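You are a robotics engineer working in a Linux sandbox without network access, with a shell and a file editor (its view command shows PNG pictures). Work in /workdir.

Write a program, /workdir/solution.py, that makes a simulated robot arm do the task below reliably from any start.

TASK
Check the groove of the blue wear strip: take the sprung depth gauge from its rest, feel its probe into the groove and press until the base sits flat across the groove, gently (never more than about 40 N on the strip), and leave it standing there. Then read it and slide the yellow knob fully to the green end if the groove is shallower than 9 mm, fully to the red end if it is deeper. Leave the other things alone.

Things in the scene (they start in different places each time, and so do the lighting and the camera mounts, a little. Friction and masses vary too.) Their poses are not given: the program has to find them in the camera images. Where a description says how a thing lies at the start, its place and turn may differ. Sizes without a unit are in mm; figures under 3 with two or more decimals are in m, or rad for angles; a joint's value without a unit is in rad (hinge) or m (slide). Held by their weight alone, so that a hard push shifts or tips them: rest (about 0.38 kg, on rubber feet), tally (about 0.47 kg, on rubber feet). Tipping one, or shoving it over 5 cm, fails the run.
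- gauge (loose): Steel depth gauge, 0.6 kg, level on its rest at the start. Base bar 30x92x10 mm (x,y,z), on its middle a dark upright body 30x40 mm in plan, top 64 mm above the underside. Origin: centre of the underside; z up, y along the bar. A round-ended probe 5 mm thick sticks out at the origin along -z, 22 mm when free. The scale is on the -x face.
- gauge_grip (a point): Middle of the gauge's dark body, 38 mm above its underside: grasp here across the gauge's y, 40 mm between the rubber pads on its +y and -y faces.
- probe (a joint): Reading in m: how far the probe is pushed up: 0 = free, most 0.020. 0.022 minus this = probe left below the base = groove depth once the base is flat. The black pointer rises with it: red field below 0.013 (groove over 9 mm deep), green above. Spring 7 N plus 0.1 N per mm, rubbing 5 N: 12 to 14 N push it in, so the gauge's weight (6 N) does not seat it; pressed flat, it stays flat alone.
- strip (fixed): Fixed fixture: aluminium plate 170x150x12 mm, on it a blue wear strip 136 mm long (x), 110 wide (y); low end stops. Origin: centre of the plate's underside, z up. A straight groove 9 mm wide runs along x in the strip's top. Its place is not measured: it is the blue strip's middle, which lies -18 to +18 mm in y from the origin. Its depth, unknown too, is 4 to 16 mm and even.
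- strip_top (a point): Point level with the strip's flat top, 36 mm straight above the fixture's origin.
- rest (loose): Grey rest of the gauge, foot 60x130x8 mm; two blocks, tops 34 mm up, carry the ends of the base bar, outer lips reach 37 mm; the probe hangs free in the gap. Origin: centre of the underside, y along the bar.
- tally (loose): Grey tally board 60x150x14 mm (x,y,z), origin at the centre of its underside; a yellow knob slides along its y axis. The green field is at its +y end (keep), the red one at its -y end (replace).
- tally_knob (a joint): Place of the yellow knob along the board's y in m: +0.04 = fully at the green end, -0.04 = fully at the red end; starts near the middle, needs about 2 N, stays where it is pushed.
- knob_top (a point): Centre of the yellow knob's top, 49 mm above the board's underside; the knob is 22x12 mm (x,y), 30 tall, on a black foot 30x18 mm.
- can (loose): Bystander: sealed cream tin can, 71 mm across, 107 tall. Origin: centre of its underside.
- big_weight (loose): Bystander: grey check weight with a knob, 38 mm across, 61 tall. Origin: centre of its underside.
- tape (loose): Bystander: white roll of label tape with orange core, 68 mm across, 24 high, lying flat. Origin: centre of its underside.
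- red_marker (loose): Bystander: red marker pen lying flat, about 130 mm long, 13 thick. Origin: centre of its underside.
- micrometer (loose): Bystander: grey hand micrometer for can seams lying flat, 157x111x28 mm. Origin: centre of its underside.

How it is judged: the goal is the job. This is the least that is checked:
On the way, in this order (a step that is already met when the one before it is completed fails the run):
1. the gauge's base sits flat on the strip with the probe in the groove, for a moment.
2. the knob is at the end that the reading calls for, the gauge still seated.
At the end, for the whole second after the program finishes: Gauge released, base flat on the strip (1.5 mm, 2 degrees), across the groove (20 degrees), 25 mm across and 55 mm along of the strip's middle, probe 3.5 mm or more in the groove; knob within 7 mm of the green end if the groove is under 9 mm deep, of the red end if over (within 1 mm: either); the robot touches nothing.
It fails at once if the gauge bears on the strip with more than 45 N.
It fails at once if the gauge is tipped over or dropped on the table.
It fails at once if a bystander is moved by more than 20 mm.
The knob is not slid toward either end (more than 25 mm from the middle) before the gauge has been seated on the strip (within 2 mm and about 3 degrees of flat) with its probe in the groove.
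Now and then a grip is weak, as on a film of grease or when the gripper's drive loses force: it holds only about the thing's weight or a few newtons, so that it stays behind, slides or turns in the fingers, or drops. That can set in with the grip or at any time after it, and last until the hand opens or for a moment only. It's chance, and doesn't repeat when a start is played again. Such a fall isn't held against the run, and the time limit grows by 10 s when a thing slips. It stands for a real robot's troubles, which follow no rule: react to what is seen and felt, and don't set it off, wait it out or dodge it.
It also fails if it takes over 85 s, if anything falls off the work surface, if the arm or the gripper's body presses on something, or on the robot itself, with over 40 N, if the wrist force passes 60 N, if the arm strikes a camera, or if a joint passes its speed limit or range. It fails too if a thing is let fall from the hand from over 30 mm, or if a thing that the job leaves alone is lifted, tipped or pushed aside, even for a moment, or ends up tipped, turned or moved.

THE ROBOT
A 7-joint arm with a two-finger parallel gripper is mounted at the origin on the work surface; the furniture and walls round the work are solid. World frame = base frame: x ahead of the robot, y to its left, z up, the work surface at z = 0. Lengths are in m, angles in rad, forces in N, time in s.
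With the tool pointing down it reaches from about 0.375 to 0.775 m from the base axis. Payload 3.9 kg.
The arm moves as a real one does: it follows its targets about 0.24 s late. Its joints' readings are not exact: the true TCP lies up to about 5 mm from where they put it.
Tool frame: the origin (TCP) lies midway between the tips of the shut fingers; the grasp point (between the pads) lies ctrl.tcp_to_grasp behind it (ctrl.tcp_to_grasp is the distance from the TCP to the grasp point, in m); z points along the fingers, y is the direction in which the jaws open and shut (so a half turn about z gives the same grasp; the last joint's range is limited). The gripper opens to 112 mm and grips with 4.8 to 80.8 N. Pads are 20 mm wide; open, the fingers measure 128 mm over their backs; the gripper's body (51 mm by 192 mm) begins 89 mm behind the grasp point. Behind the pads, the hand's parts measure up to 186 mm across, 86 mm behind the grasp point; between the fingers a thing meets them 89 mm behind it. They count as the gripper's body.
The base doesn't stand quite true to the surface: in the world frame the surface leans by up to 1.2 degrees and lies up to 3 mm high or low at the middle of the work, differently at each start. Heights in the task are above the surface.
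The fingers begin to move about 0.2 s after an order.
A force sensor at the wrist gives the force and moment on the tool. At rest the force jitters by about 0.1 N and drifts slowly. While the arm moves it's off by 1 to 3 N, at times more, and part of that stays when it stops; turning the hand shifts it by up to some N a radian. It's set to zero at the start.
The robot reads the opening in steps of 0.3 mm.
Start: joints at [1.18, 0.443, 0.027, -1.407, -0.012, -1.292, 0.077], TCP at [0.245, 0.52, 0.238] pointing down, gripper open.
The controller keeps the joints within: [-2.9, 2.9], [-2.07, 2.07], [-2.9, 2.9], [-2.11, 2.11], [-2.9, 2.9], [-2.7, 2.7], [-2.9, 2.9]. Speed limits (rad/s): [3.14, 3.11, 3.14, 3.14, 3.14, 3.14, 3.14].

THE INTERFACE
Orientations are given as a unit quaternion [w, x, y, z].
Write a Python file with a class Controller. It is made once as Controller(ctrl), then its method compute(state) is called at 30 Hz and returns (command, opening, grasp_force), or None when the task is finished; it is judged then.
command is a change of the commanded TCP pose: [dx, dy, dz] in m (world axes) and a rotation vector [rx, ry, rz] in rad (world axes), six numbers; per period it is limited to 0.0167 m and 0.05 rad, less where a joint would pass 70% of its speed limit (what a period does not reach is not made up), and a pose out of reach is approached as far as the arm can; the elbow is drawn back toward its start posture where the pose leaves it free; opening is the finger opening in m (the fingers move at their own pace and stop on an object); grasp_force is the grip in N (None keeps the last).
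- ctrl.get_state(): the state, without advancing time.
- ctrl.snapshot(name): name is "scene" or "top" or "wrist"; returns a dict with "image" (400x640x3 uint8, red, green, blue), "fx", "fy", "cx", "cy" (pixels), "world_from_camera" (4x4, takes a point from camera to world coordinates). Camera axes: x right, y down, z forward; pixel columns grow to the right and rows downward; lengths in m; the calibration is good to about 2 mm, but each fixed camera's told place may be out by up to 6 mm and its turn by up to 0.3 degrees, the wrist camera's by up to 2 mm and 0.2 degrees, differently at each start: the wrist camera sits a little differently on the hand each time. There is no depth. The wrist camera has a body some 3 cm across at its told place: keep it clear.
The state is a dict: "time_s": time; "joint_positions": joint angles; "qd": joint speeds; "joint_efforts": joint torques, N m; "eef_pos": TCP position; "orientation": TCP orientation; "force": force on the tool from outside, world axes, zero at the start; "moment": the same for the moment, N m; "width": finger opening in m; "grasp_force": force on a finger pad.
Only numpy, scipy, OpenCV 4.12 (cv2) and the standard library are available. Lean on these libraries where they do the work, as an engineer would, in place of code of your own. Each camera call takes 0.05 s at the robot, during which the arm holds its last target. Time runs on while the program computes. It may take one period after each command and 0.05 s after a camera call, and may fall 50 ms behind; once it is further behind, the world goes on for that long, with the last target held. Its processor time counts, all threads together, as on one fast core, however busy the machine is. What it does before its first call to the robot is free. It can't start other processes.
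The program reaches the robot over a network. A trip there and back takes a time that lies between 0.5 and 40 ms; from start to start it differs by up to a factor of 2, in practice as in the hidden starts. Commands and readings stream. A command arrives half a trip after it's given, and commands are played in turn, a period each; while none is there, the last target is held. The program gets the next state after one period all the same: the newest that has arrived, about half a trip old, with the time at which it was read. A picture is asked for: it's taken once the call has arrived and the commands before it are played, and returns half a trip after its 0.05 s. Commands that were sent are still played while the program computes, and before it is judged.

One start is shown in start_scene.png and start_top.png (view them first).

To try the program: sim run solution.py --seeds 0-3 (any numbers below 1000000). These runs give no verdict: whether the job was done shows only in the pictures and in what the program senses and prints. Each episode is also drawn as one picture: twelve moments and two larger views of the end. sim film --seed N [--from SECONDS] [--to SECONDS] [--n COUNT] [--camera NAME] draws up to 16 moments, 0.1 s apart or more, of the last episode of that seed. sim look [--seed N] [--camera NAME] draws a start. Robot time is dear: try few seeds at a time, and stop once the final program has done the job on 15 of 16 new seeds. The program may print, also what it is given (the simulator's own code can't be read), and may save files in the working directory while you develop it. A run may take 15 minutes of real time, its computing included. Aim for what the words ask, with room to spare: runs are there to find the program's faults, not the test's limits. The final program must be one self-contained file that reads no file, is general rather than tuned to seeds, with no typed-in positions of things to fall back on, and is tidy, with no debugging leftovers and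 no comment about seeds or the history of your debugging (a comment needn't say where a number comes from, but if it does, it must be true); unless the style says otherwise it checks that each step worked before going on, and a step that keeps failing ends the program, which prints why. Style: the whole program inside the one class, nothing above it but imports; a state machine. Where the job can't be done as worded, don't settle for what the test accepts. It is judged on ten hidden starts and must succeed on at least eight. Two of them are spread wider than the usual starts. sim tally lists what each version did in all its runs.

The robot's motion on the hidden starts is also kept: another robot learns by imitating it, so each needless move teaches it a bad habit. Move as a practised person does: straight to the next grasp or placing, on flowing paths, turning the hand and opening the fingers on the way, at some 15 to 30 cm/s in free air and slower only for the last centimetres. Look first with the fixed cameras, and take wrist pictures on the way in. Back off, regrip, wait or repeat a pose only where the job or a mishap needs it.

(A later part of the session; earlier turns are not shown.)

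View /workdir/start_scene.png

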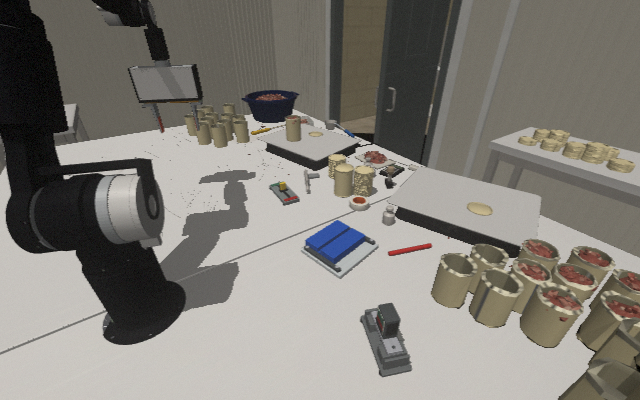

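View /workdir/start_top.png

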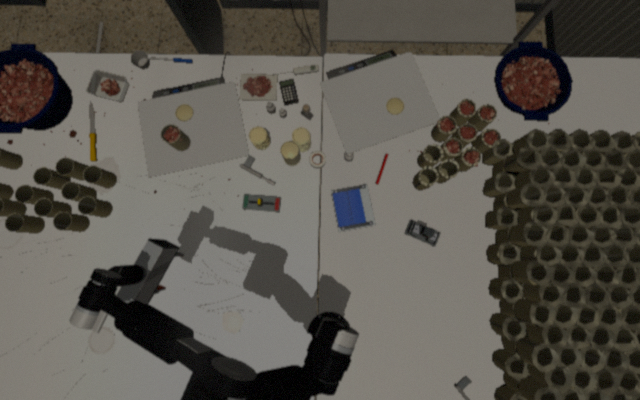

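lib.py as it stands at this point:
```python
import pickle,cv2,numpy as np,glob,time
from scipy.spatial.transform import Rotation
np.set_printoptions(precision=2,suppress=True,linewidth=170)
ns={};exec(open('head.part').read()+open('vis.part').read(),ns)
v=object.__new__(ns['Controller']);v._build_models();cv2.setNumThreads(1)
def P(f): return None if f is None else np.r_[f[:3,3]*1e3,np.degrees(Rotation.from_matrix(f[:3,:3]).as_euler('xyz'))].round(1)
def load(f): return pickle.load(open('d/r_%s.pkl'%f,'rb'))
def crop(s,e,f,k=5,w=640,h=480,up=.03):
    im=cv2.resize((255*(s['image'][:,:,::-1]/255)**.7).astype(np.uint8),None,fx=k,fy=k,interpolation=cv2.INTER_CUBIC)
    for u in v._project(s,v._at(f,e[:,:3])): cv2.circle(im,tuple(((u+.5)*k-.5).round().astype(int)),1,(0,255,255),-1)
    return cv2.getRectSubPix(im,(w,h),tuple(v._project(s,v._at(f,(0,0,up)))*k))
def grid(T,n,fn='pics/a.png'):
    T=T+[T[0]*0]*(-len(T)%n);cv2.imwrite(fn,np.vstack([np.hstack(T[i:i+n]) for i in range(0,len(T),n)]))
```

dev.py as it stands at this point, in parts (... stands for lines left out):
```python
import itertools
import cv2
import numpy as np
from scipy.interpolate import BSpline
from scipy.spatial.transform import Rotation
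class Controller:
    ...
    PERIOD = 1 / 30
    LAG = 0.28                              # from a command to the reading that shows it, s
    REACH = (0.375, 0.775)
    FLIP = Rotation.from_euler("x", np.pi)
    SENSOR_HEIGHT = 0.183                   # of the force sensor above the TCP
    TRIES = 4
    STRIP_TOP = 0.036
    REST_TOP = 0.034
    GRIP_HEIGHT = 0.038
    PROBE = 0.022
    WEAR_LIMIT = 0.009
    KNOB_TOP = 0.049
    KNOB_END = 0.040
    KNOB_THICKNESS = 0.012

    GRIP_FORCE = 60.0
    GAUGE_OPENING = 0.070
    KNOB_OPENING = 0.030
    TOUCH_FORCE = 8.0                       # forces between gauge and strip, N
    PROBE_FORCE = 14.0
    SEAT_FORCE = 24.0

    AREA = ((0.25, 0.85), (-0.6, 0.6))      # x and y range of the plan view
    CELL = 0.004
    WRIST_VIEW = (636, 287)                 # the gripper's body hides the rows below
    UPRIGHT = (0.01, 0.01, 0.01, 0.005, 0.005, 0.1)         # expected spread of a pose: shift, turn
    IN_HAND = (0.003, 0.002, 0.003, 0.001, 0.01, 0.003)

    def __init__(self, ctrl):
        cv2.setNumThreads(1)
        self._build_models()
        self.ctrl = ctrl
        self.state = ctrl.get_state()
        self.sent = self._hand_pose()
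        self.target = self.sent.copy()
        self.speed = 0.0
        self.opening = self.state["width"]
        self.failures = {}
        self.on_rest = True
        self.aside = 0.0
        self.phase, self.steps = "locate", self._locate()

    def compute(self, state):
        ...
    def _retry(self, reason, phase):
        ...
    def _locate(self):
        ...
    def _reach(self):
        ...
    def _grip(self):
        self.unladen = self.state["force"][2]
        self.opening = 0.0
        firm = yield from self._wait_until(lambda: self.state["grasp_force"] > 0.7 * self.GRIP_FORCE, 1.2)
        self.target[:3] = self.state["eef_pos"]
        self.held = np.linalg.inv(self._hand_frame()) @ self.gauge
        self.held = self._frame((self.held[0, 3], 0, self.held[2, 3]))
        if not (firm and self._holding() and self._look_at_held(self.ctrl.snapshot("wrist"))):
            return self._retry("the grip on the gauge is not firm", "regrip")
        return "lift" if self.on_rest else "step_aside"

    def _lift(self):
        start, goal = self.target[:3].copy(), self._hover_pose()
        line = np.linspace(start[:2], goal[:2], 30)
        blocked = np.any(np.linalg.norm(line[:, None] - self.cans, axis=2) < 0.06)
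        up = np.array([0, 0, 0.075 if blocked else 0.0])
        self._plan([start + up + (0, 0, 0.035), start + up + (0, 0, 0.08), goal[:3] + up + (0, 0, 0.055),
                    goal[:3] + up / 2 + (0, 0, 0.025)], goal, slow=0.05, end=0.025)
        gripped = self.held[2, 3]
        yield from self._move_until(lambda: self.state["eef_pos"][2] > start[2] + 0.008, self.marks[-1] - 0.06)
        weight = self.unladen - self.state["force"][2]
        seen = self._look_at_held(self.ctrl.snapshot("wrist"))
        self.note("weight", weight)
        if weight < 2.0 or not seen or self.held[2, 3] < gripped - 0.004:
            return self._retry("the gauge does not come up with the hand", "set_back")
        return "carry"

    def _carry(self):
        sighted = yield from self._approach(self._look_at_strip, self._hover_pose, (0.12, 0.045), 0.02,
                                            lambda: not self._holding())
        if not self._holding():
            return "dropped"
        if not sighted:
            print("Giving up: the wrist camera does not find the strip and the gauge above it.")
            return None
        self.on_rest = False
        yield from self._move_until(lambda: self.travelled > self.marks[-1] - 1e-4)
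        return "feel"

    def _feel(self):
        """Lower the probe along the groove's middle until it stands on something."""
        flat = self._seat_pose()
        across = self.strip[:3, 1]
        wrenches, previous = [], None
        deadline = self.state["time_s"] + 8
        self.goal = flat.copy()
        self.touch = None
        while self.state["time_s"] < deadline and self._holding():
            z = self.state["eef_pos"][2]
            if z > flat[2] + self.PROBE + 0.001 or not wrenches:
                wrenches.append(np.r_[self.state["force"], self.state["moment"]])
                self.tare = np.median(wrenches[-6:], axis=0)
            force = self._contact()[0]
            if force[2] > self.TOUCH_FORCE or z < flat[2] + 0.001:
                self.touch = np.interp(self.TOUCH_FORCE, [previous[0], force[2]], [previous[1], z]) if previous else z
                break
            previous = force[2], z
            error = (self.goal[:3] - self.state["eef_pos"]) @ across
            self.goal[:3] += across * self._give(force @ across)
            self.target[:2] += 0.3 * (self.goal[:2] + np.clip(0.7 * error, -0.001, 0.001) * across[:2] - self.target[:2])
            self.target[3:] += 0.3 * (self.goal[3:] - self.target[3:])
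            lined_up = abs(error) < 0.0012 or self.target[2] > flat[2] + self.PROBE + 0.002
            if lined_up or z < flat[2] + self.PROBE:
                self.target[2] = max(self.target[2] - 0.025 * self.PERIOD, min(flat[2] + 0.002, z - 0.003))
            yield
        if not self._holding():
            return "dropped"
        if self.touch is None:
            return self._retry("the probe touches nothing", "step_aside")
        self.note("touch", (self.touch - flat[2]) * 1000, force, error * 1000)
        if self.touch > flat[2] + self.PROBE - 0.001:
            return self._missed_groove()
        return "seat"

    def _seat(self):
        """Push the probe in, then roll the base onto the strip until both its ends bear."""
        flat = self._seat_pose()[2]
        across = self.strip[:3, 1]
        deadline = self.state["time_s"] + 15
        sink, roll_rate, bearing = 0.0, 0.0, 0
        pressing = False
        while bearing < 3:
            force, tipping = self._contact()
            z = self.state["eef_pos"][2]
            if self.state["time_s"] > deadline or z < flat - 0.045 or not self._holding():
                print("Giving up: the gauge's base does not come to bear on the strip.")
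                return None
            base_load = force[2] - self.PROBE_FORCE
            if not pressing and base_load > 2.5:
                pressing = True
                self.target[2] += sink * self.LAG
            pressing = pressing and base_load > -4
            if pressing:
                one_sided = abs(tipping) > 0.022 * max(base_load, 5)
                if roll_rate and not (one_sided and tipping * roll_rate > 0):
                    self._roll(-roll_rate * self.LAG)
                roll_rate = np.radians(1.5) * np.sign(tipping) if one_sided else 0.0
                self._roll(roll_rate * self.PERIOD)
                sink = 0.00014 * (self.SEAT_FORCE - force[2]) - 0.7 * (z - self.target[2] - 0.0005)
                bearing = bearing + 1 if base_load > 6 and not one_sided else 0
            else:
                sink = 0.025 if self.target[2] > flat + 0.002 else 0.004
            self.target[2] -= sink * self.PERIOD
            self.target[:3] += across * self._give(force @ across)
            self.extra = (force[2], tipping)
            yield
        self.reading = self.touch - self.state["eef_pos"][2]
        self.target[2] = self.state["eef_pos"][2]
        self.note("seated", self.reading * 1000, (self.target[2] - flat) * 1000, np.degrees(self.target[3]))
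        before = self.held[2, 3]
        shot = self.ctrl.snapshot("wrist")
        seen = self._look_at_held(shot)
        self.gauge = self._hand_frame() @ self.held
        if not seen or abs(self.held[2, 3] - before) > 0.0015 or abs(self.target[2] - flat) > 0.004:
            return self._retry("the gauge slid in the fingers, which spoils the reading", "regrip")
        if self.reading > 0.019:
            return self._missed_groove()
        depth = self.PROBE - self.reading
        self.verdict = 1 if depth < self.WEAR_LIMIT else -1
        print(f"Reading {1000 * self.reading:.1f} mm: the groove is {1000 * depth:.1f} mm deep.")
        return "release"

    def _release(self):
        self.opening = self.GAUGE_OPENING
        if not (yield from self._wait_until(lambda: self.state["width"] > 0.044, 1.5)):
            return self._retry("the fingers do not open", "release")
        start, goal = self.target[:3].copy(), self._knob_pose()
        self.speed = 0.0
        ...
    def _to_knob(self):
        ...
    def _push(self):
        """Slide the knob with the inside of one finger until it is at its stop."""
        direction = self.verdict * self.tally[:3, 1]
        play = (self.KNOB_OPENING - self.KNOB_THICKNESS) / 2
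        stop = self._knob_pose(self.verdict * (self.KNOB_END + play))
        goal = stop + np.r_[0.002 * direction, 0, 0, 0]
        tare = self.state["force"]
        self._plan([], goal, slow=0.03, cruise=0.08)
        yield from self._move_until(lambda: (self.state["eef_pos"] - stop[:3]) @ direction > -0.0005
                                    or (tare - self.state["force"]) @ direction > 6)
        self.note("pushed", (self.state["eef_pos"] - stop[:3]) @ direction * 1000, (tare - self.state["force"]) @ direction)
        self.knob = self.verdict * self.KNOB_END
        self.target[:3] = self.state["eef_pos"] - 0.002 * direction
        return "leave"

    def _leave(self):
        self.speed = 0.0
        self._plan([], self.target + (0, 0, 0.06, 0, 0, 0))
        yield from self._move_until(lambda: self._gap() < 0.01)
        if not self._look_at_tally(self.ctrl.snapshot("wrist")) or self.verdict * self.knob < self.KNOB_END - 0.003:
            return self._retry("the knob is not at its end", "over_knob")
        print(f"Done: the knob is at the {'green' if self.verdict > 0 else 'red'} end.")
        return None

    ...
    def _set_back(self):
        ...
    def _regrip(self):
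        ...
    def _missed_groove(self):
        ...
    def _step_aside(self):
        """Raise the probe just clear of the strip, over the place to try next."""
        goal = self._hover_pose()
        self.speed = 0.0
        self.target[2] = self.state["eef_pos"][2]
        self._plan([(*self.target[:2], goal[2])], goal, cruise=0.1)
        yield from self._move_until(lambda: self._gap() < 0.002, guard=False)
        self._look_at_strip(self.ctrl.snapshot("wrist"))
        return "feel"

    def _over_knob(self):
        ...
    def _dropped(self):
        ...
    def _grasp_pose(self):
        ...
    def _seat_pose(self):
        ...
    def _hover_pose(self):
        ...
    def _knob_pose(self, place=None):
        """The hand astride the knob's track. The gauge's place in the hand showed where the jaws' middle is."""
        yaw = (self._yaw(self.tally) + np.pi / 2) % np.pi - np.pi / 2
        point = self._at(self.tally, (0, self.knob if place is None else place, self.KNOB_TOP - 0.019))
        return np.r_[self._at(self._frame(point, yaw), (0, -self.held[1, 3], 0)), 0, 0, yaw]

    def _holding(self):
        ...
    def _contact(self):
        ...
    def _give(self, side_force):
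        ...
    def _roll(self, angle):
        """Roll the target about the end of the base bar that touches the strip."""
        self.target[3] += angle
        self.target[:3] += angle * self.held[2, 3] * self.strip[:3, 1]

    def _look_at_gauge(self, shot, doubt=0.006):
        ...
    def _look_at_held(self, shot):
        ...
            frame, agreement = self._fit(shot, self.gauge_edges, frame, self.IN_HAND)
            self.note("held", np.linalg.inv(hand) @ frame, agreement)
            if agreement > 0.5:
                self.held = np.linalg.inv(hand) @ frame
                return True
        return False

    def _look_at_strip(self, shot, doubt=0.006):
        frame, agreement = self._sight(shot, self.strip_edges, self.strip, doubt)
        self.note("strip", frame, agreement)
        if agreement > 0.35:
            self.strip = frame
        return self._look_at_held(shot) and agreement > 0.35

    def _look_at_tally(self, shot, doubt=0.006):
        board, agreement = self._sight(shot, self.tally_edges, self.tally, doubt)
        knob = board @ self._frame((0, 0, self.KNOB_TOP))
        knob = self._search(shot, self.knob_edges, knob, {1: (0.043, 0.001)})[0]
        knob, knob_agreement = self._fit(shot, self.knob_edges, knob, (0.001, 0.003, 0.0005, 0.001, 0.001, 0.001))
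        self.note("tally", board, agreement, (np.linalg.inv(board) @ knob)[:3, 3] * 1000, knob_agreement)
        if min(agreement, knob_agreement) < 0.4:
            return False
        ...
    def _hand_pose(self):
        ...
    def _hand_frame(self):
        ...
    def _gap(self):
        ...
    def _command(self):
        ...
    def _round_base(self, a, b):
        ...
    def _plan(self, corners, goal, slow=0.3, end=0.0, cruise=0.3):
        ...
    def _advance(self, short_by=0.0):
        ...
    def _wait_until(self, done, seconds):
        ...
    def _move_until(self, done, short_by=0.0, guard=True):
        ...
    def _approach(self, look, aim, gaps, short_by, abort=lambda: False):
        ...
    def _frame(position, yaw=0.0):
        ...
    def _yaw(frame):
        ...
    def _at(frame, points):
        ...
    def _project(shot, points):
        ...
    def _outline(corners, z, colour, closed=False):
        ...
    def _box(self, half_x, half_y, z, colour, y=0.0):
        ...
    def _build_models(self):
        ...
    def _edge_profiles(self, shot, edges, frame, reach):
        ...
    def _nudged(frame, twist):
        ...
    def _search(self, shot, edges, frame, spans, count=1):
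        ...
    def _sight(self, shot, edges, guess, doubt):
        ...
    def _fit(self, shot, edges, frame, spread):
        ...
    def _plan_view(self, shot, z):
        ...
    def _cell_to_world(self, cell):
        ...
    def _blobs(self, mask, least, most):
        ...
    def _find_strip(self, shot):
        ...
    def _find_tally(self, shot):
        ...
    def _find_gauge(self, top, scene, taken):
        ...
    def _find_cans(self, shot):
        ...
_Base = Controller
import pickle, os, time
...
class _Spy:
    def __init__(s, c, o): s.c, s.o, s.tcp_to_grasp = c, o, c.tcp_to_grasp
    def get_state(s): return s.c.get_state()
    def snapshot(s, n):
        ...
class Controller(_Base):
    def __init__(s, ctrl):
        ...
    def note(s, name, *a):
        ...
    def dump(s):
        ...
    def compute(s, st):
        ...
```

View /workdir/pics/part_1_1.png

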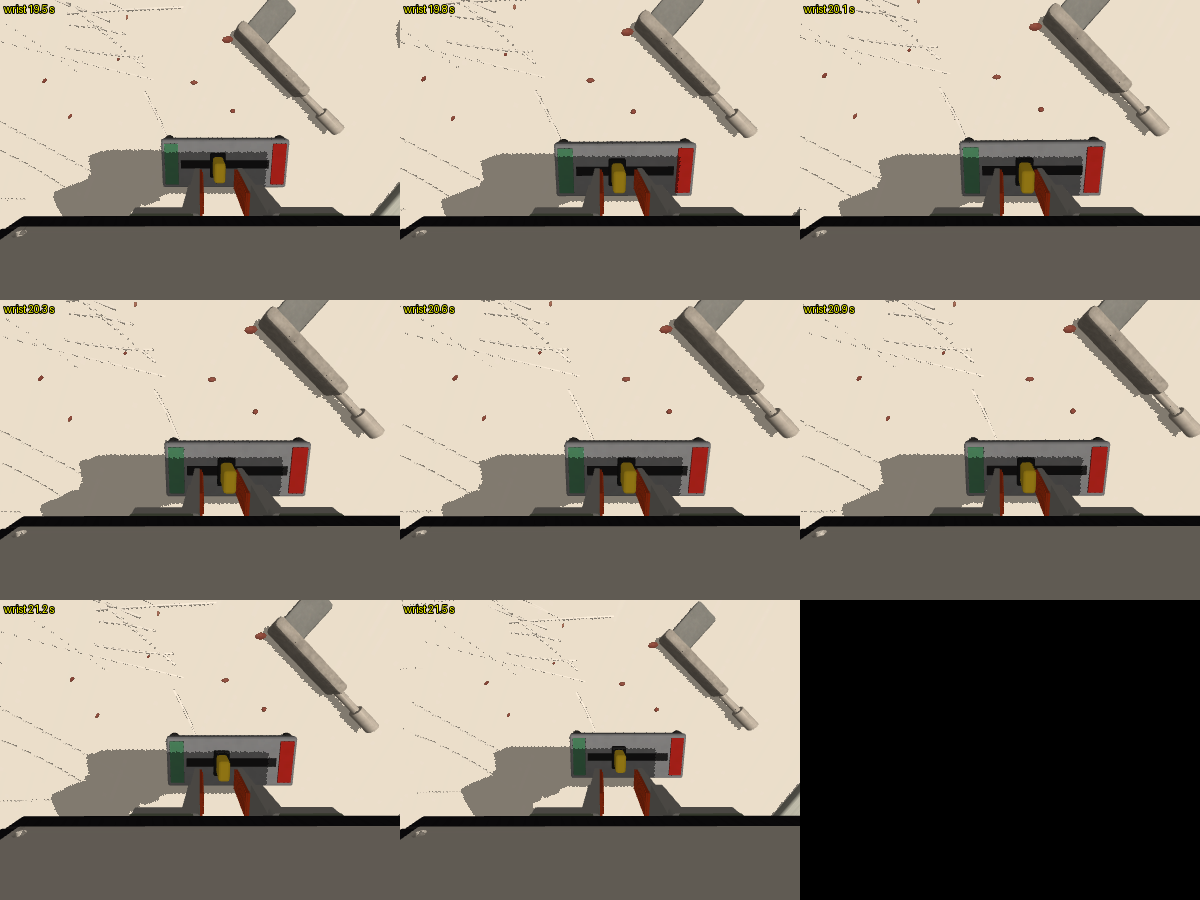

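```bash
cd /workdir; cat > t1.py <<'E'
from lib import *
import sys
T=[]
for f in ('33525','91238','83050','28861'):
    log,shots,notes=load(f)
    v.state=log[0][0];cfh=np.linalg.inv(shots[2][3]['world_from_camera'])@v._hand_frame()
    for n,ph,t,i,a in notes:
        if n!='held': continue
        s=shots[i][3];h=s['world_from_camera']@cfh
        if ph=='grip':
            h0=v._frame(a[0][:3,3]);f0,q=v._fit(s,v.gauge_edges,h@h0,(.003,.002,.003,.001,.001,.003));h0=np.linalg.inv(h)@f0;print('grip',P(h0))
        f1,q=v._fit(s,v.gauge_edges,h@h0,(1e-5,.0005,.005,1e-4,1e-4,1e-4))
        f2,q2=v._fit(s,v.gauge_edges,h@h0,(.003,.002,.003,.001,.001,.003))
        print(f,ph,P(np.linalg.inv(h)@f1)[:3],round(q,2),P(np.linalg.inv(h)@f2)[:3],round(q2,2))
        if f=='33525' and ph in('carry','seat') and len(T)<3: T.append(cv2.resize(s['image'][190:295,270:430,::-1],None,fx=4,fy=4))
grid(T+[cv2.convertScaleAbs(cv2.absdiff(T[1],T[2]),alpha=4)],2)
E
python3 t1.py
```

View /workdir/pics/a.png

```text
grip [ -1.3   1.6 -30.   -0.    0.   -0. ]
33525 grip [ -1.3   1.6 -30.1] 0.89 [ -1.3   1.6 -30.1] 0.88
33525 lift [ -1.3   1.5 -30.7] 0.92 [ -1.2   1.5 -30.4] 0.91
33525 carry [ -1.3   1.6 -30.6] 0.81 [ -1.2   1.7 -30.4] 0.8
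33525 carry [ -1.3   1.5 -30.7] 0.82 [ -1.4   1.5 -31. ] 0.83
33525 seat [ -1.3   1.9 -25.7] 0.8 [ -2.5   1.7 -27.9] 0.82
grip [ -1.    1.6 -29.6  -0.   -0.   -0. ]
33525 grip [ -1.    1.6 -29.6] 0.92 [ -1.    1.6 -29.6] 0.91
33525 step_aside [ -1.    1.5 -29.8] 0.73 [ -1.3   1.5 -30.8] 0.76
33525 seat [ -1.    1.6 -29.5] 0.85 [ -1.3   1.5 -30. ] 0.86
grip [  2.    0.4 -22.9   0.    0.    0. ]
91238 grip [  2.    0.4 -22.9] 0.93 [  2.    0.4 -22.9] 0.93
91238 lift [  2.    0.6 -22.9] 0.84 [  1.8   0.6 -23.3] 0.87
91238 carry [  2.    0.5 -22.9] 0.79 [  1.7   0.5 -23.5] 0.82
91238 carry [  2.    0.  -23.1] 0.8 [  1.2  -0.1 -24.7] 0.84
91238 seat [  2.    0.4 -22.7] 0.82 [  2.1   0.4 -22.6] 0.83
grip [ -0.5   0.1 -27.6  -0.    0.   -0. ]
91238 grip [ -0.5   0.1 -27.6] 0.81 [ -0.5   0.1 -27.6] 0.83
91238 step_aside [ -0.5   0.3 -27.6] 0.66 [ -1.1   0.1 -28.8] 0.72
91238 seat [ -0.5   0.1 -27.3] 0.8 [ -0.6   0.1 -27.5] 0.83
grip [  1.4   0.6 -24.9  -0.   -0.    0. ]
83050 grip [  1.4   0.6 -24.8] 0.84 [  1.4   0.6 -24.8] 0.84
83050 lift [  1.4   0.5 -25.1] 0.9 [  1.3   0.5 -25.3] 0.89
83050 carry [  1.4   0.7 -24.6] 0.77 [  1.4   0.7 -24.5] 0.74
83050 carry [  1.4   0.5 -24.8] 0.68 [  1.3   0.5 -25. ] 0.67
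83050 seat [  1.4   0.6 -24.5] 0.76 [  1.8   0.6 -24. ] 0.71
grip [  2.2   0.2 -23.6  -0.    0.    0. ]
28861 grip [  2.2   0.2 -23.7] 0.91 [  2.2   0.2 -23.6] 0.92
28861 lift [  2.2   0.1 -23.7] 0.96 [  2.1   0.1 -23.7] 0.96
28861 carry [  2.2   0.3 -23.8] 0.81 [  2.3   0.4 -23.5] 0.81
28861 carry [  2.2   0.2 -23.8] 0.84 [  2.1   0.2 -23.8] 0.83
```

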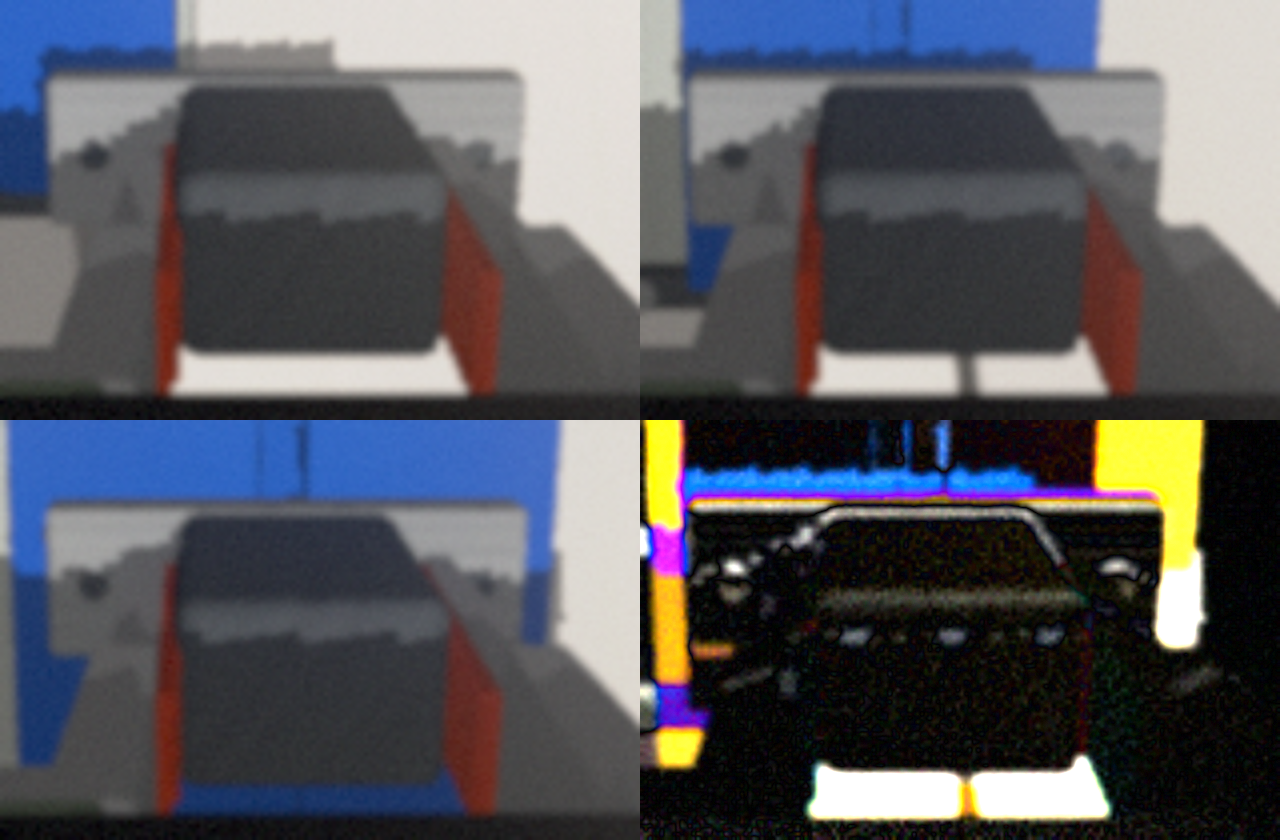

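```bash
cd /workdir; cat > ed.py <<'E'
import re
def sub(s,name,new):
    a=s.index("    def %s("%name); m=re.search(r"\n    (def |# ---|@static)",s[a+10:]); b=a+10+m.start()+1 if m else len(s)
    return s[:a]+new.strip("\n")+"\n\n"+s[b:]
def rep(s,a,b):
    assert s.count(a)==1,(s.count(a),a); return s.replace(a,b)
E
python3 - <<'E'
from ed import *
s=open('head.part').read()
s=sub(s,'_seat','''
    def _seat(self):
        """Push the probe in, then roll the base onto the strip until both its ends bear."""
        flat = self._seat_pose()[2]
        across = self.strip[:3, 1]
        deadline = self.state["time_s"] + 20
        sink, tipping, side, bearing, pressing = 0.0, 0.0, 0, 0, False
        while bearing < 2:
            force, moment = self._contact()
            z = self.state["eef_pos"][2]
            if self.state["time_s"] > deadline or z < flat - 0.045 or not self._holding():
                print("Giving up: the gauge's base does not come to bear on the strip.")
                return None
            base_load = force[2] - self.PROBE_FORCE
            tipping += 0.6 * (moment - tipping)
            if not pressing and base_load > 2.5:
                self.target[2] += sink * self.LAG
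            pressing = base_load > (1.0 if pressing else 2.5)
            if pressing:
                side = side or (np.sign(tipping) if base_load > 4 else 0)
                one_sided = tipping * side > 0.018 * base_load
                bearing = bearing + 1 if base_load > 5 and not one_sided else 0
                if one_sided:
                    self._roll(side * np.radians(0.7) * self.PERIOD)
                sink = 0.0002 * (self.SEAT_FORCE - force[2]) - 0.5 * max(z - self.target[2] - 0.001, 0)
            else:
                sink = 0.025 if self.target[2] > flat + 0.0015 else 0.003 if side else 0.0045
            self.target[2] -= sink * self.PERIOD
            self.target[:3] += across * self._give(force @ across)
            self.extra = (force[2], tipping)
            yield
        self.target[2:4] = self._hand_pose()[2:4]
        reading = self.touch - self.target[2]
        self.note("seated", reading * 1000, (self.target[2] - flat) * 1000, np.degrees(self.target[3]))
        yield
        shot = self.ctrl.snapshot("wrist")
        slid = self._has_slid(shot)
        if slid:
            self._look_at_held(shot)
        self.gauge = self._hand_frame() @ self.held
        if slid:
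            return self._retry("the gauge slid in the fingers, which spoils the reading", "regrip")
        if reading > 0.019:
            return self._missed_groove()
        depth = self.PROBE - reading
        self.verdict = 1 if depth < self.WEAR_LIMIT else -1
        print(f"Reading {1000 * reading:.1f} mm: the groove is {1000 * depth:.1f} mm deep.")
        return "release"
''')
s=sub(s,'_look_at_held','''
    def _has_slid(self, shot):
        """Whether the gauge has moved in the fingers since it was last seen there."""
        expected = shot["world_from_camera"] @ self.camera_from_hand @ self.held
        frame, agreement = self._fit(shot, self.gauge_edges, expected, (1e-5, 5e-4, 5e-3, 1e-4, 1e-4, 1e-4))
        self.note("slid?", (frame[2, 3] - expected[2, 3]) * 1000, agreement)
        return agreement < 0.5 or abs(frame[2, 3] - expected[2, 3]) > 0.001

    def _look_at_held(self, shot, fresh=False):
        """Find the gauge in the hand: near its place after a fresh grip, slid or turned otherwise."""
        hand = shot["world_from_camera"] @ self.camera_from_hand
        frame = hand @ self.held
        if not fresh:
            frame = self._search(shot, self.gauge_edges, frame, {0: (0.012, 0.002), 2: (0.03, 0.002), 4: (0.3, 0.04)})[0]
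        frame = self._search(shot, self.gauge_edges, frame, {0: (0.004, 0.001), 1: (0.003, 0.001), 2: (0.003, 0.0015)})[0]
        frame, agreement = self._fit(shot, self.gauge_edges, frame, (3e-3, 2e-3, 3e-3, 5e-4, 5e-4 if fresh else 0.03, 1e-3))
        self.note("held", np.linalg.inv(hand) @ frame, agreement)
        if agreement > 0.5:
            self.held = np.linalg.inv(hand) @ frame
        return agreement > 0.5
''')
s=sub(s,'_look_at_strip','''
    def _look_at_strip(self, shot, doubt=0.006):
        """Find the strip, and the gauge in the hand above it. Heights are averaged over the pictures."""
        frame, agreement = self._sight(shot, self.strip_edges, self.strip, doubt)
        self.note("strip", frame, agreement)
        if agreement > 0.35:
            self.strip_heights.append(frame[2, 3])
            self.strip = self._frame((*frame[:2, 3], np.mean(self.strip_heights)), self._yaw(frame))
        return (not self._has_slid(shot) or self._look_at_held(shot)) and agreement > 0.35
''')
s=rep(s,'''self._look_at_held(self.ctrl.snapshot("wrist"))):
            return self._retry("the grip''','''self._look_at_held(self.ctrl.snapshot("wrist"), fresh=True)):
            return self._retry("the grip''')
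s=rep(s,'''        gripped = self.held[2, 3]\n''','')
s=rep(s,'''        seen = self._look_at_held(self.ctrl.snapshot("wrist"))
        self.note("weight", weight)
        if weight < 2.0 or not seen or self.held[2, 3] < gripped - 0.004:''','''        self.note("weight", weight)
        if weight < 2.0 or self._has_slid(self.ctrl.snapshot("wrist")):''')
s=rep(s,"        self.aside = 0.0\n","        self.aside = 0.0\n        self.strip_heights = []\n")
s=rep(s,"    IN_HAND = (0.003, 0.002, 0.003, 0.001, 0.01, 0.003)\n","")
s=rep(s,"GRIP_FORCE = 60.0","GRIP_FORCE = 75.0")
s=rep(s,"self.touch > flat[2] + self.PROBE - 0.001","self.touch > flat[2] + self.PROBE + 0.0005")
s=rep(s,"self.KNOB_TOP - 0.019","self.KNOB_TOP - 0.016")
s=rep(s,'''        """Slide the knob with the inside of one finger until it is at its stop."""''','''        """Slide the knob to its stop with the inside of one finger, bearing down so that the board stays put."""''')
s=rep(s,"goal = stop + np.r_[0.002 * direction, 0, 0, 0]","goal = stop + np.r_[0.002 * direction, 0, 0, 0] - (0, 0, 0.008, 0, 0, 0)")
s=rep(s,"slow=0.03, cruise=0.08","slow=0.03, cruise=0.06")
s=rep(s,'''self._look_at_tally(self.ctrl.snapshot("wrist")) or''','''self._look_at_tally(self.ctrl.snapshot("wrist"), 0.02) or''')
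s=rep(s,'''"""Roll the target about the end of the base bar that touches the strip."""''','''"""Roll the target about the middle of the gauge's base."""''')
open('head.part','w').write(s)
E
cat head.part vis.part hook.part > dev.py; sim run dev.py --seeds 1-4
```

```text
seed 1: ran (26.07 s)
  peaks (forces smoothed over 0.04 s; joint_speed as a share of its limit): {'wrist_N': 27.48, 'joint_speed': 0.24}
  printed:
    0.26 -> reach
    3.16 reach gauge [ 382.  -209.5   37.1   -0.1   -0.2   -3.6] 0.71
    3.60 reach gauge [ 383.1 -208.6   38.3   -0.3   -0.4   -4. ] 0.64
    4.28 -> grip
    4.82 grip held [ -1.2   1.6 -29.9  -0.    0.   -0. ] 0.9
    4.82 -> lift
    5.30 lift weight 6.41
    5.30 lift slid? -0.71 0.92
    5.30 -> carry
    6.51 carry strip [502.   58.4  35.9  -0.1   0.2  -6.5] 0.73
    6.51 carry slid? -0.52 0.82
    7.03 carry strip [503.1  58.1  35.2   0.    0.1  -6.6] 0.7
    7.03 carry slid? -0.76 0.86
    7.38 -> feel
    8.18 feel touch 15.37 [-0.85  0.58  9.84] -0.28
    8.18 -> seat
    10.14 seat seated 15.83 -0.47 -0.3
    10.18 seat slid? -0.23 0.99
    Reading 15.8 mm: the groove is 6.2 mm deep.
    10.18 -> release
    10.98 release left [ 2.3 -0.   0.6 -0.3 -0.1 -0.1] 0.67
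    11.20 -> to_knob
    12.50 to_knob tally [471.5 360.5   4.3  -0.    0.   24.3] 0.97 [ 0.27  8.51 48.96] 1.0
    12.88 to_knob tally [472.5 361.3   5.    0.    0.1  24.2] 0.76 [ 0.1   9.52 48.99] 0.85
    13.29 -> push
    14.39 push pushed 0.15 2.39
    14.39 -> leave
    15.09 leave tally [472.9 362.2   5.9   0.1   0.2  24.1] 0.71 [-0.   21.57 49.  ] 0.15
    15.1 s: the knob is not at its end; trying again.
    15.09 -> over_knob
    15.21 to_knob tally [472.7 362.1   5.7   0.1   0.2  24.2] 0.73 [ 0.  20.3 49. ] 0.1
    15.21 -> to_knob
    15.32 to_knob tally [472.9 362.1   5.7   0.1   0.2  24.2] 0.74 [ 0.   19.58 49.  ] 0.1
    16.40 to_knob tally [472.7 361.9   5.4   0.    0.2  23.9] 0.78 [-0.   14.13 49.  ] 0.1
    16.5 s: the wrist camera does not find the knob; trying again.
    16.52 -> over_knob
    16.55 to_knob tally [472.7 362.    5.5   0.    0.1  24.2] 0.74 [-0.   13.66 49.  ] 0.1
    16.55 -> to_knob
    16.67 to_knob tally [472.7 362.    5.6   0.    0.1  24.2] 0.72 [ 0.   13.23 49.  ] 0.1
    16.77 to_knob tally [472.7 362.    5.6   0.1   0.1  24.3] 0.73 [-0.   13.28 49.  ] 0.1
    16.9 s: the wrist camera does not find the knob; trying again.
    16.89 -> over_knob
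    16.93 to_knob tally [472.7 362.1   5.7   0.    0.1  24.2] 0.74 [ 0.   12.74 49.01] 0.1
    16.93 -> to_knob
    17.04 to_knob tally [472.7 362.1   5.8   0.    0.1  24.2] 0.75 [ 0.   12.77 49.01] 0.1
    17.15 to_knob tally [472.8 362.1   5.6   0.    0.1  24.3] 0.74 [ 0.14 40.72 48.98] 0.95
    18.13 -> push
    18.73 push pushed -0.11 0.81
    18.73 -> leave
    19.43 leave tally [472.6 362.1   6.    0.1   0.2  24.2] 0.75 [ 0.   22.84 49.  ] 0.1
    19.4 s: the knob is not at its end; trying again.
    19.43 -> over_knob
    19.55 to_knob tally [472.8 362.3   6.    0.1   0.2  24.1] 0.75 [ 0.06 40.81 48.98] 0.65
    19.55 -> to_knob
    19.66 to_knob tally [472.8 362.1   5.9   0.1   0.3  24.3] 0.74 [ 0.33 40.84 48.96] 0.65
    20.71 -> push
    21.38 push pushed -0.07 0.08
    21.38 -> leave
    22.07 leave tally [472.9 362.4   6.2   0.1   0.3  24.4] 0.74 [ 0.   22.36 49.  ] 0.1
    22.1 s: the knob is not at its end; trying again.
    22.07 -> over_knob
    22.19 to_knob tally [472.8 362.3   6.1   0.2   0.3  24.3] 0.74 [ 0.   20.85 49.01] 0.1
    22.19 -> to_knob
    22.30 to_knob tally [472.8 362.2   6.    0.1   0.3  24.5] 0.74 [ 0.34 40.88 48.96] 0.7
    23.38 -> push
    24.02 push pushed -0.39 -0.45
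    24.02 -> leave
    24.68 leave tally [472.9 362.2   5.9   0.2   0.4  24.3] 0.72 [-0.  22.2 49. ] 0.15
    Giving up: the knob is not at its end.
    24.68 -> None
    /workdir/d/r_33525.pkl
seed 2: ran (24.99 s)
  peaks (forces smoothed over 0.04 s; joint_speed as a share of its limit): {'wrist_N': 17.67, 'joint_speed': 0.41}
  printed:
    0.24 -> reach
    3.54 reach gauge [ 482.7 -308.2   29.     0.1    0.2  -14.7] 0.92
    4.02 reach gauge [ 483.3 -307.2   28.3    0.1    0.4  -15. ] 0.98
    4.66 -> grip
    5.19 grip held [  1.9   0.3 -23.1   0.    0.    0. ] 0.96
    5.19 -> lift
    5.61 lift weight 6.6
    5.61 lift slid? -0.03 0.85
    5.61 -> carry
    6.89 carry strip [556.3 -10.1  36.4  -0.3   0.2 -11.1] 0.83
    6.89 carry slid? 0.01 0.79
    7.47 carry strip [557.3 -10.4  34.9   0.    0.1 -11.3] 0.66
    7.47 carry slid? -0.22 0.79
    7.78 -> feel
    9.05 feel touch 12.95 [-1.53  0.43 12.34] -0.27
    9.05 -> seat
    10.68 seat seated 13.76 -0.81 -0.01
    10.72 seat slid? 0.15 0.87
    Reading 13.8 mm: the groove is 8.2 mm deep.
    10.72 -> release
    11.53 release left [ 2.3 -0.   0.3 -0.1  0.1  0.2] 0.79
    11.73 -> to_knob
    12.80 to_knob tally [398.5 188.9   3.   -0.   -0.  -38.8] 0.66 [-0.01 -1.72 48.99] 0.9
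    13.22 to_knob tally [399.7 188.9   3.4   0.    0.  -39.1] 0.77 [ 0.25 -1.67 48.98] 0.6
    13.63 -> push
    14.90 push pushed -0.2 1.53
    14.90 -> leave
    15.60 leave tally [401.3 188.9   5.3   0.1   0.1 -38.9] 0.74 [-0.09 34.82 49.  ] 0.2
    15.6 s: the knob is not at its end; trying again.
    15.60 -> over_knob
    15.71 to_knob tally [401.2 188.9   5.2   0.1   0.1 -39.2] 0.76 [-0.22 40.12 49.01] 0.65
    15.71 -> to_knob
    15.82 to_knob tally [401.2 188.8   5.    0.1   0.1 -39.2] 0.77 [-0.26 40.34 49.01] 0.65
    16.93 -> push
    17.56 push pushed -0.36 -0.91
    17.56 -> leave
    18.26 leave tally [401.4 188.8   5.3   0.1   0.2 -39.2] 0.72 [ 0.   21.02 49.  ] 0.1
    18.3 s: the knob is not at its end; trying again.
    18.26 -> over_knob
    18.38 to_knob tally [401.4 188.8   5.3   0.1   0.2 -39. ] 0.74 [-0.18 40.6  49.01] 0.6
    18.38 -> to_knob
    18.49 to_knob tally [401.3 188.8   5.2   0.2   0.2 -39.3] 0.73 [-0.29 40.49 49.01] 0.65
    19.60 -> push
    20.23 push pushed -0.31 -1.42
    20.23 -> leave
    20.93 leave tally [401.4 188.9   5.4   0.2   0.3 -39.1] 0.71 [-0.28 37.61 49.02] 0.15
    20.9 s: the knob is not at its end; trying again.
    20.93 -> over_knob
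    21.04 to_knob tally [401.4 188.8   5.3   0.2   0.3 -39. ] 0.74 [-0.2  40.73 49.01] 0.6
    21.04 -> to_knob
    21.15 to_knob tally [401.3 188.9   5.3   0.2   0.3 -39.4] 0.74 [-0.49 40.76 49.03] 0.6
    22.27 -> push
    22.90 push pushed -0.27 -0.39
    22.90 -> leave
    23.60 leave tally [401.5 188.9   5.6   0.3   0.4 -39. ] 0.73 [-0.02 34.43 49.  ] 0.1
    Giving up: the knob is not at its end.
    23.60 -> None
    /workdir/d/r_91238.pkl
seed 3: ran (23.77 s)
  peaks (forces smoothed over 0.04 s; joint_speed as a share of its limit): {'wrist_N': 22.48, 'joint_speed': 0.45}
  printed:
    0.26 -> reach
    3.23 reach gauge [ 482.5 -200.3   33.3   -0.1    0.    15.7] 0.81
    3.67 reach gauge [ 483.  -200.3   31.3   -0.2    0.    15.9] 0.9
    4.35 -> grip
    4.88 grip held [  1.5   0.6 -24.5  -0.   -0.    0. ] 0.83
    4.88 -> lift
    5.33 lift weight 7.09
    5.33 lift slid? -0.26 0.83
    5.33 -> carry
    6.28 carry strip [514.5  18.9  35.6  -0.2   0.1   9.8] 0.88
    6.28 carry slid? 0.15 0.7
    6.87 carry strip [516.1  19.2  33.2   0.    0.    9.5] 0.65
    6.87 carry slid? 0.02 0.67
    7.14 -> feel
    8.41 feel touch 13.09 [-1.35  0.16 12.53] -0.28
    8.41 -> seat
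    9.34 seat seated 12.29 0.79 0.0
    9.38 seat slid? 0.36 0.73
    Reading 12.3 mm: the groove is 9.7 mm deep.
    9.38 -> release
    10.19 release left [ 2.   0.   1.4 -0.2 -0.1 -0.6] 0.66
    10.41 -> to_knob
    11.31 to_knob tally [505.5 217.    2.8   0.    0.  -18.7] 0.77 [-0.27 -2.73 49.03] 0.85
    11.69 to_knob tally [506.  217.4   2.9   0.    0.  -18.7] 0.74 [-0.48 -1.53 49.05] 0.6
    12.10 -> push
    13.40 push pushed -0.05 2.09
    13.40 -> leave
    14.10 leave tally [503.7 211.3   2.7   0.    0.  -18.4] 0.68 [ -0.73 -34.94  49.07] 0.8
    14.1 s: the knob is not at its end; trying again.
    14.10 -> over_knob
    14.22 to_knob tally [503.6 211.2   2.7   0.1   0.  -18.5] 0.69 [ -0.7  -34.83  49.07] 0.8
    14.22 -> to_knob
    14.33 to_knob tally [503.5 211.3   2.6   0.1   0.1 -18.7] 0.69 [ -0.51 -34.8   49.05] 0.75
    15.41 -> push
    16.21 push pushed -0.45 2.6
    16.21 -> leave
    16.91 leave tally [501.3 209.    3.    0.    0.1 -19.1] 0.74 [ -0.27 -32.93  49.03] 0.25
    16.9 s: the knob is not at its end; trying again.
    16.91 -> over_knob
    17.02 to_knob tally [501.3 209.    2.7   0.1   0.1 -19.2] 0.75 [ -0.67 -39.27  49.06] 0.75
    17.02 -> to_knob
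    17.13 to_knob tally [501.2 209.    2.5   0.1   0.1 -19.1] 0.74 [ -0.64 -39.12  49.06] 0.65
    18.22 -> push
    18.95 push pushed -0.48 3.24
    18.95 -> leave
    19.65 leave tally [499.1 207.1   2.7   0.1   0.1 -19.5] 0.75 [ -0.28 -32.94  49.03] 0.25
    19.6 s: the knob is not at its end; trying again.
    19.65 -> over_knob
    19.76 to_knob tally [499.1 207.1   2.6   0.1   0.1 -19.5] 0.76 [ -0.58 -39.21  49.06] 0.7
    19.76 -> to_knob
    19.87 to_knob tally [499.  207.1   2.4   0.1   0.1 -19.6] 0.76 [ -0.75 -39.17  49.07] 0.75
    20.95 -> push
    21.68 push pushed -0.5 2.39
    21.68 -> leave
    22.38 leave tally [497.1 205.4   2.6   0.1   0.1 -20. ] 0.75 [ -0.22 -33.47  49.02] 0.25
    Giving up: the knob is not at its end.
    22.38 -> None
    /workdir/d/r_83050.pkl
seed 4: ran (25.85 s)
  peaks (forces smoothed over 0.04 s; joint_speed as a share of its limit): {'wrist_N': 14.08, 'joint_speed': 0.23}
  printed:
    0.24 -> reach
    3.41 reach gauge [ 413.4 -282.8   33.8   -0.1    0.3  -22.1] 0.81
    3.89 reach gauge [ 414.4 -282.2   36.2   -0.2    0.5  -22.4] 0.86
    4.53 -> grip
    5.07 grip held [  2.1   0.2 -23.7  -0.    0.    0. ] 0.91
    5.07 -> lift
    5.47 lift weight 7.0
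    5.47 lift slid? -0.12 0.96
    5.47 -> carry
    6.86 carry strip [557.8  13.5  36.9  -0.2   0.3 -11.3] 0.83
    6.86 carry slid? -0.16 0.8
    7.37 carry strip [559.   13.2  35.3   0.    0.1 -11.5] 0.67
    7.37 carry slid? -0.14 0.85
    7.71 -> feel
    8.61 feel touch 16.25 [-1.9   2.11 12.23] -0.59
    8.61 -> seat
    10.81 seat seated 16.57 -0.33 -0.12
    10.84 seat slid? -0.1 0.85
    Reading 16.6 mm: the groove is 5.4 mm deep.
    10.84 -> release
    11.65 release left [ 1.7 -0.6 -1.  -0.2  0.   0.2] 0.76
    11.86 -> to_knob
    12.93 to_knob tally [391.  196.8   5.5  -0.    0.   18.4] 0.79 [-0.34 -7.28 49.01] 0.75
    13.34 to_knob tally [391.4 197.6   6.2  -0.    0.1  18. ] 0.81 [ 0.29 -6.73 48.95] 0.9
    13.75 -> push
    15.12 push pushed -0.05 1.15
    15.12 -> leave
    15.82 leave tally [392.6 198.7   7.3  -0.    0.2  18.1] 0.73 [ 0.   21.18 49.  ] 0.2
    15.8 s: the knob is not at its end; trying again.
    15.82 -> over_knob
    15.93 to_knob tally [392.6 198.7   7.5   0.    0.2  18.3] 0.73 [-0.   20.32 49.  ] 0.15
    15.93 -> to_knob
    16.04 to_knob tally [392.5 198.6   7.3  -0.    0.2  18. ] 0.73 [ 0.   19.91 49.  ] 0.15
    17.08 to_knob tally [392.4 198.5   7.   -0.    0.1  18. ] 0.72 [-0.1  40.95 48.98] 0.8
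    17.79 -> push
    18.36 push pushed -0.11 0.79
    18.36 -> leave
    19.06 leave tally [392.4 198.7   7.4  -0.    0.2  18. ] 0.75 [ 0.   21.35 49.  ] 0.15
    19.1 s: the knob is not at its end; trying again.
    19.06 -> over_knob
    19.18 to_knob tally [392.6 198.7   7.4   0.    0.2  18. ] 0.74 [-0.   20.48 49.  ] 0.15
    19.18 -> to_knob
    19.28 to_knob tally [392.4 198.6   7.3   0.    0.2  18.1] 0.77 [ 0.17 40.99 48.95] 0.75
    20.39 -> push
    21.02 push pushed -0.3 -0.83
    21.02 -> leave
    21.76 leave tally [392.1 199.    7.4   0.    0.3  17.9] 0.74 [-0.   21.77 49.  ] 0.15
    21.8 s: the knob is not at its end; trying again.
    21.76 -> over_knob
    21.88 to_knob tally [392.2 198.9   7.4   0.    0.3  17.8] 0.75 [-0.   20.41 49.  ] 0.15
    21.88 -> to_knob
    21.98 to_knob tally [392.3 198.8   7.2   0.    0.3  17.7] 0.78 [-0.1  41.01 48.99] 0.75
    23.09 -> push
    23.73 push pushed -0.39 0.41
    23.73 -> leave
    24.46 leave tally [392.1 199.4   7.5   0.    0.4  17.8] 0.75 [-0.   21.61 49.  ] 0.15
    Giving up: the knob is not at its end.
    24.46 -> None
    /workdir/d/r_28861.pkl
seed 1 drawn, picture: /workdir/pics/film_24_1.png
seed 2 drawn, picture: /workdir/pics/film_24_2.png
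seed 3 drawn, picture: /workdir/pics/film_24_3.png
seed 4 drawn, picture: /workdir/pics/film_24_4.png
4 run
```

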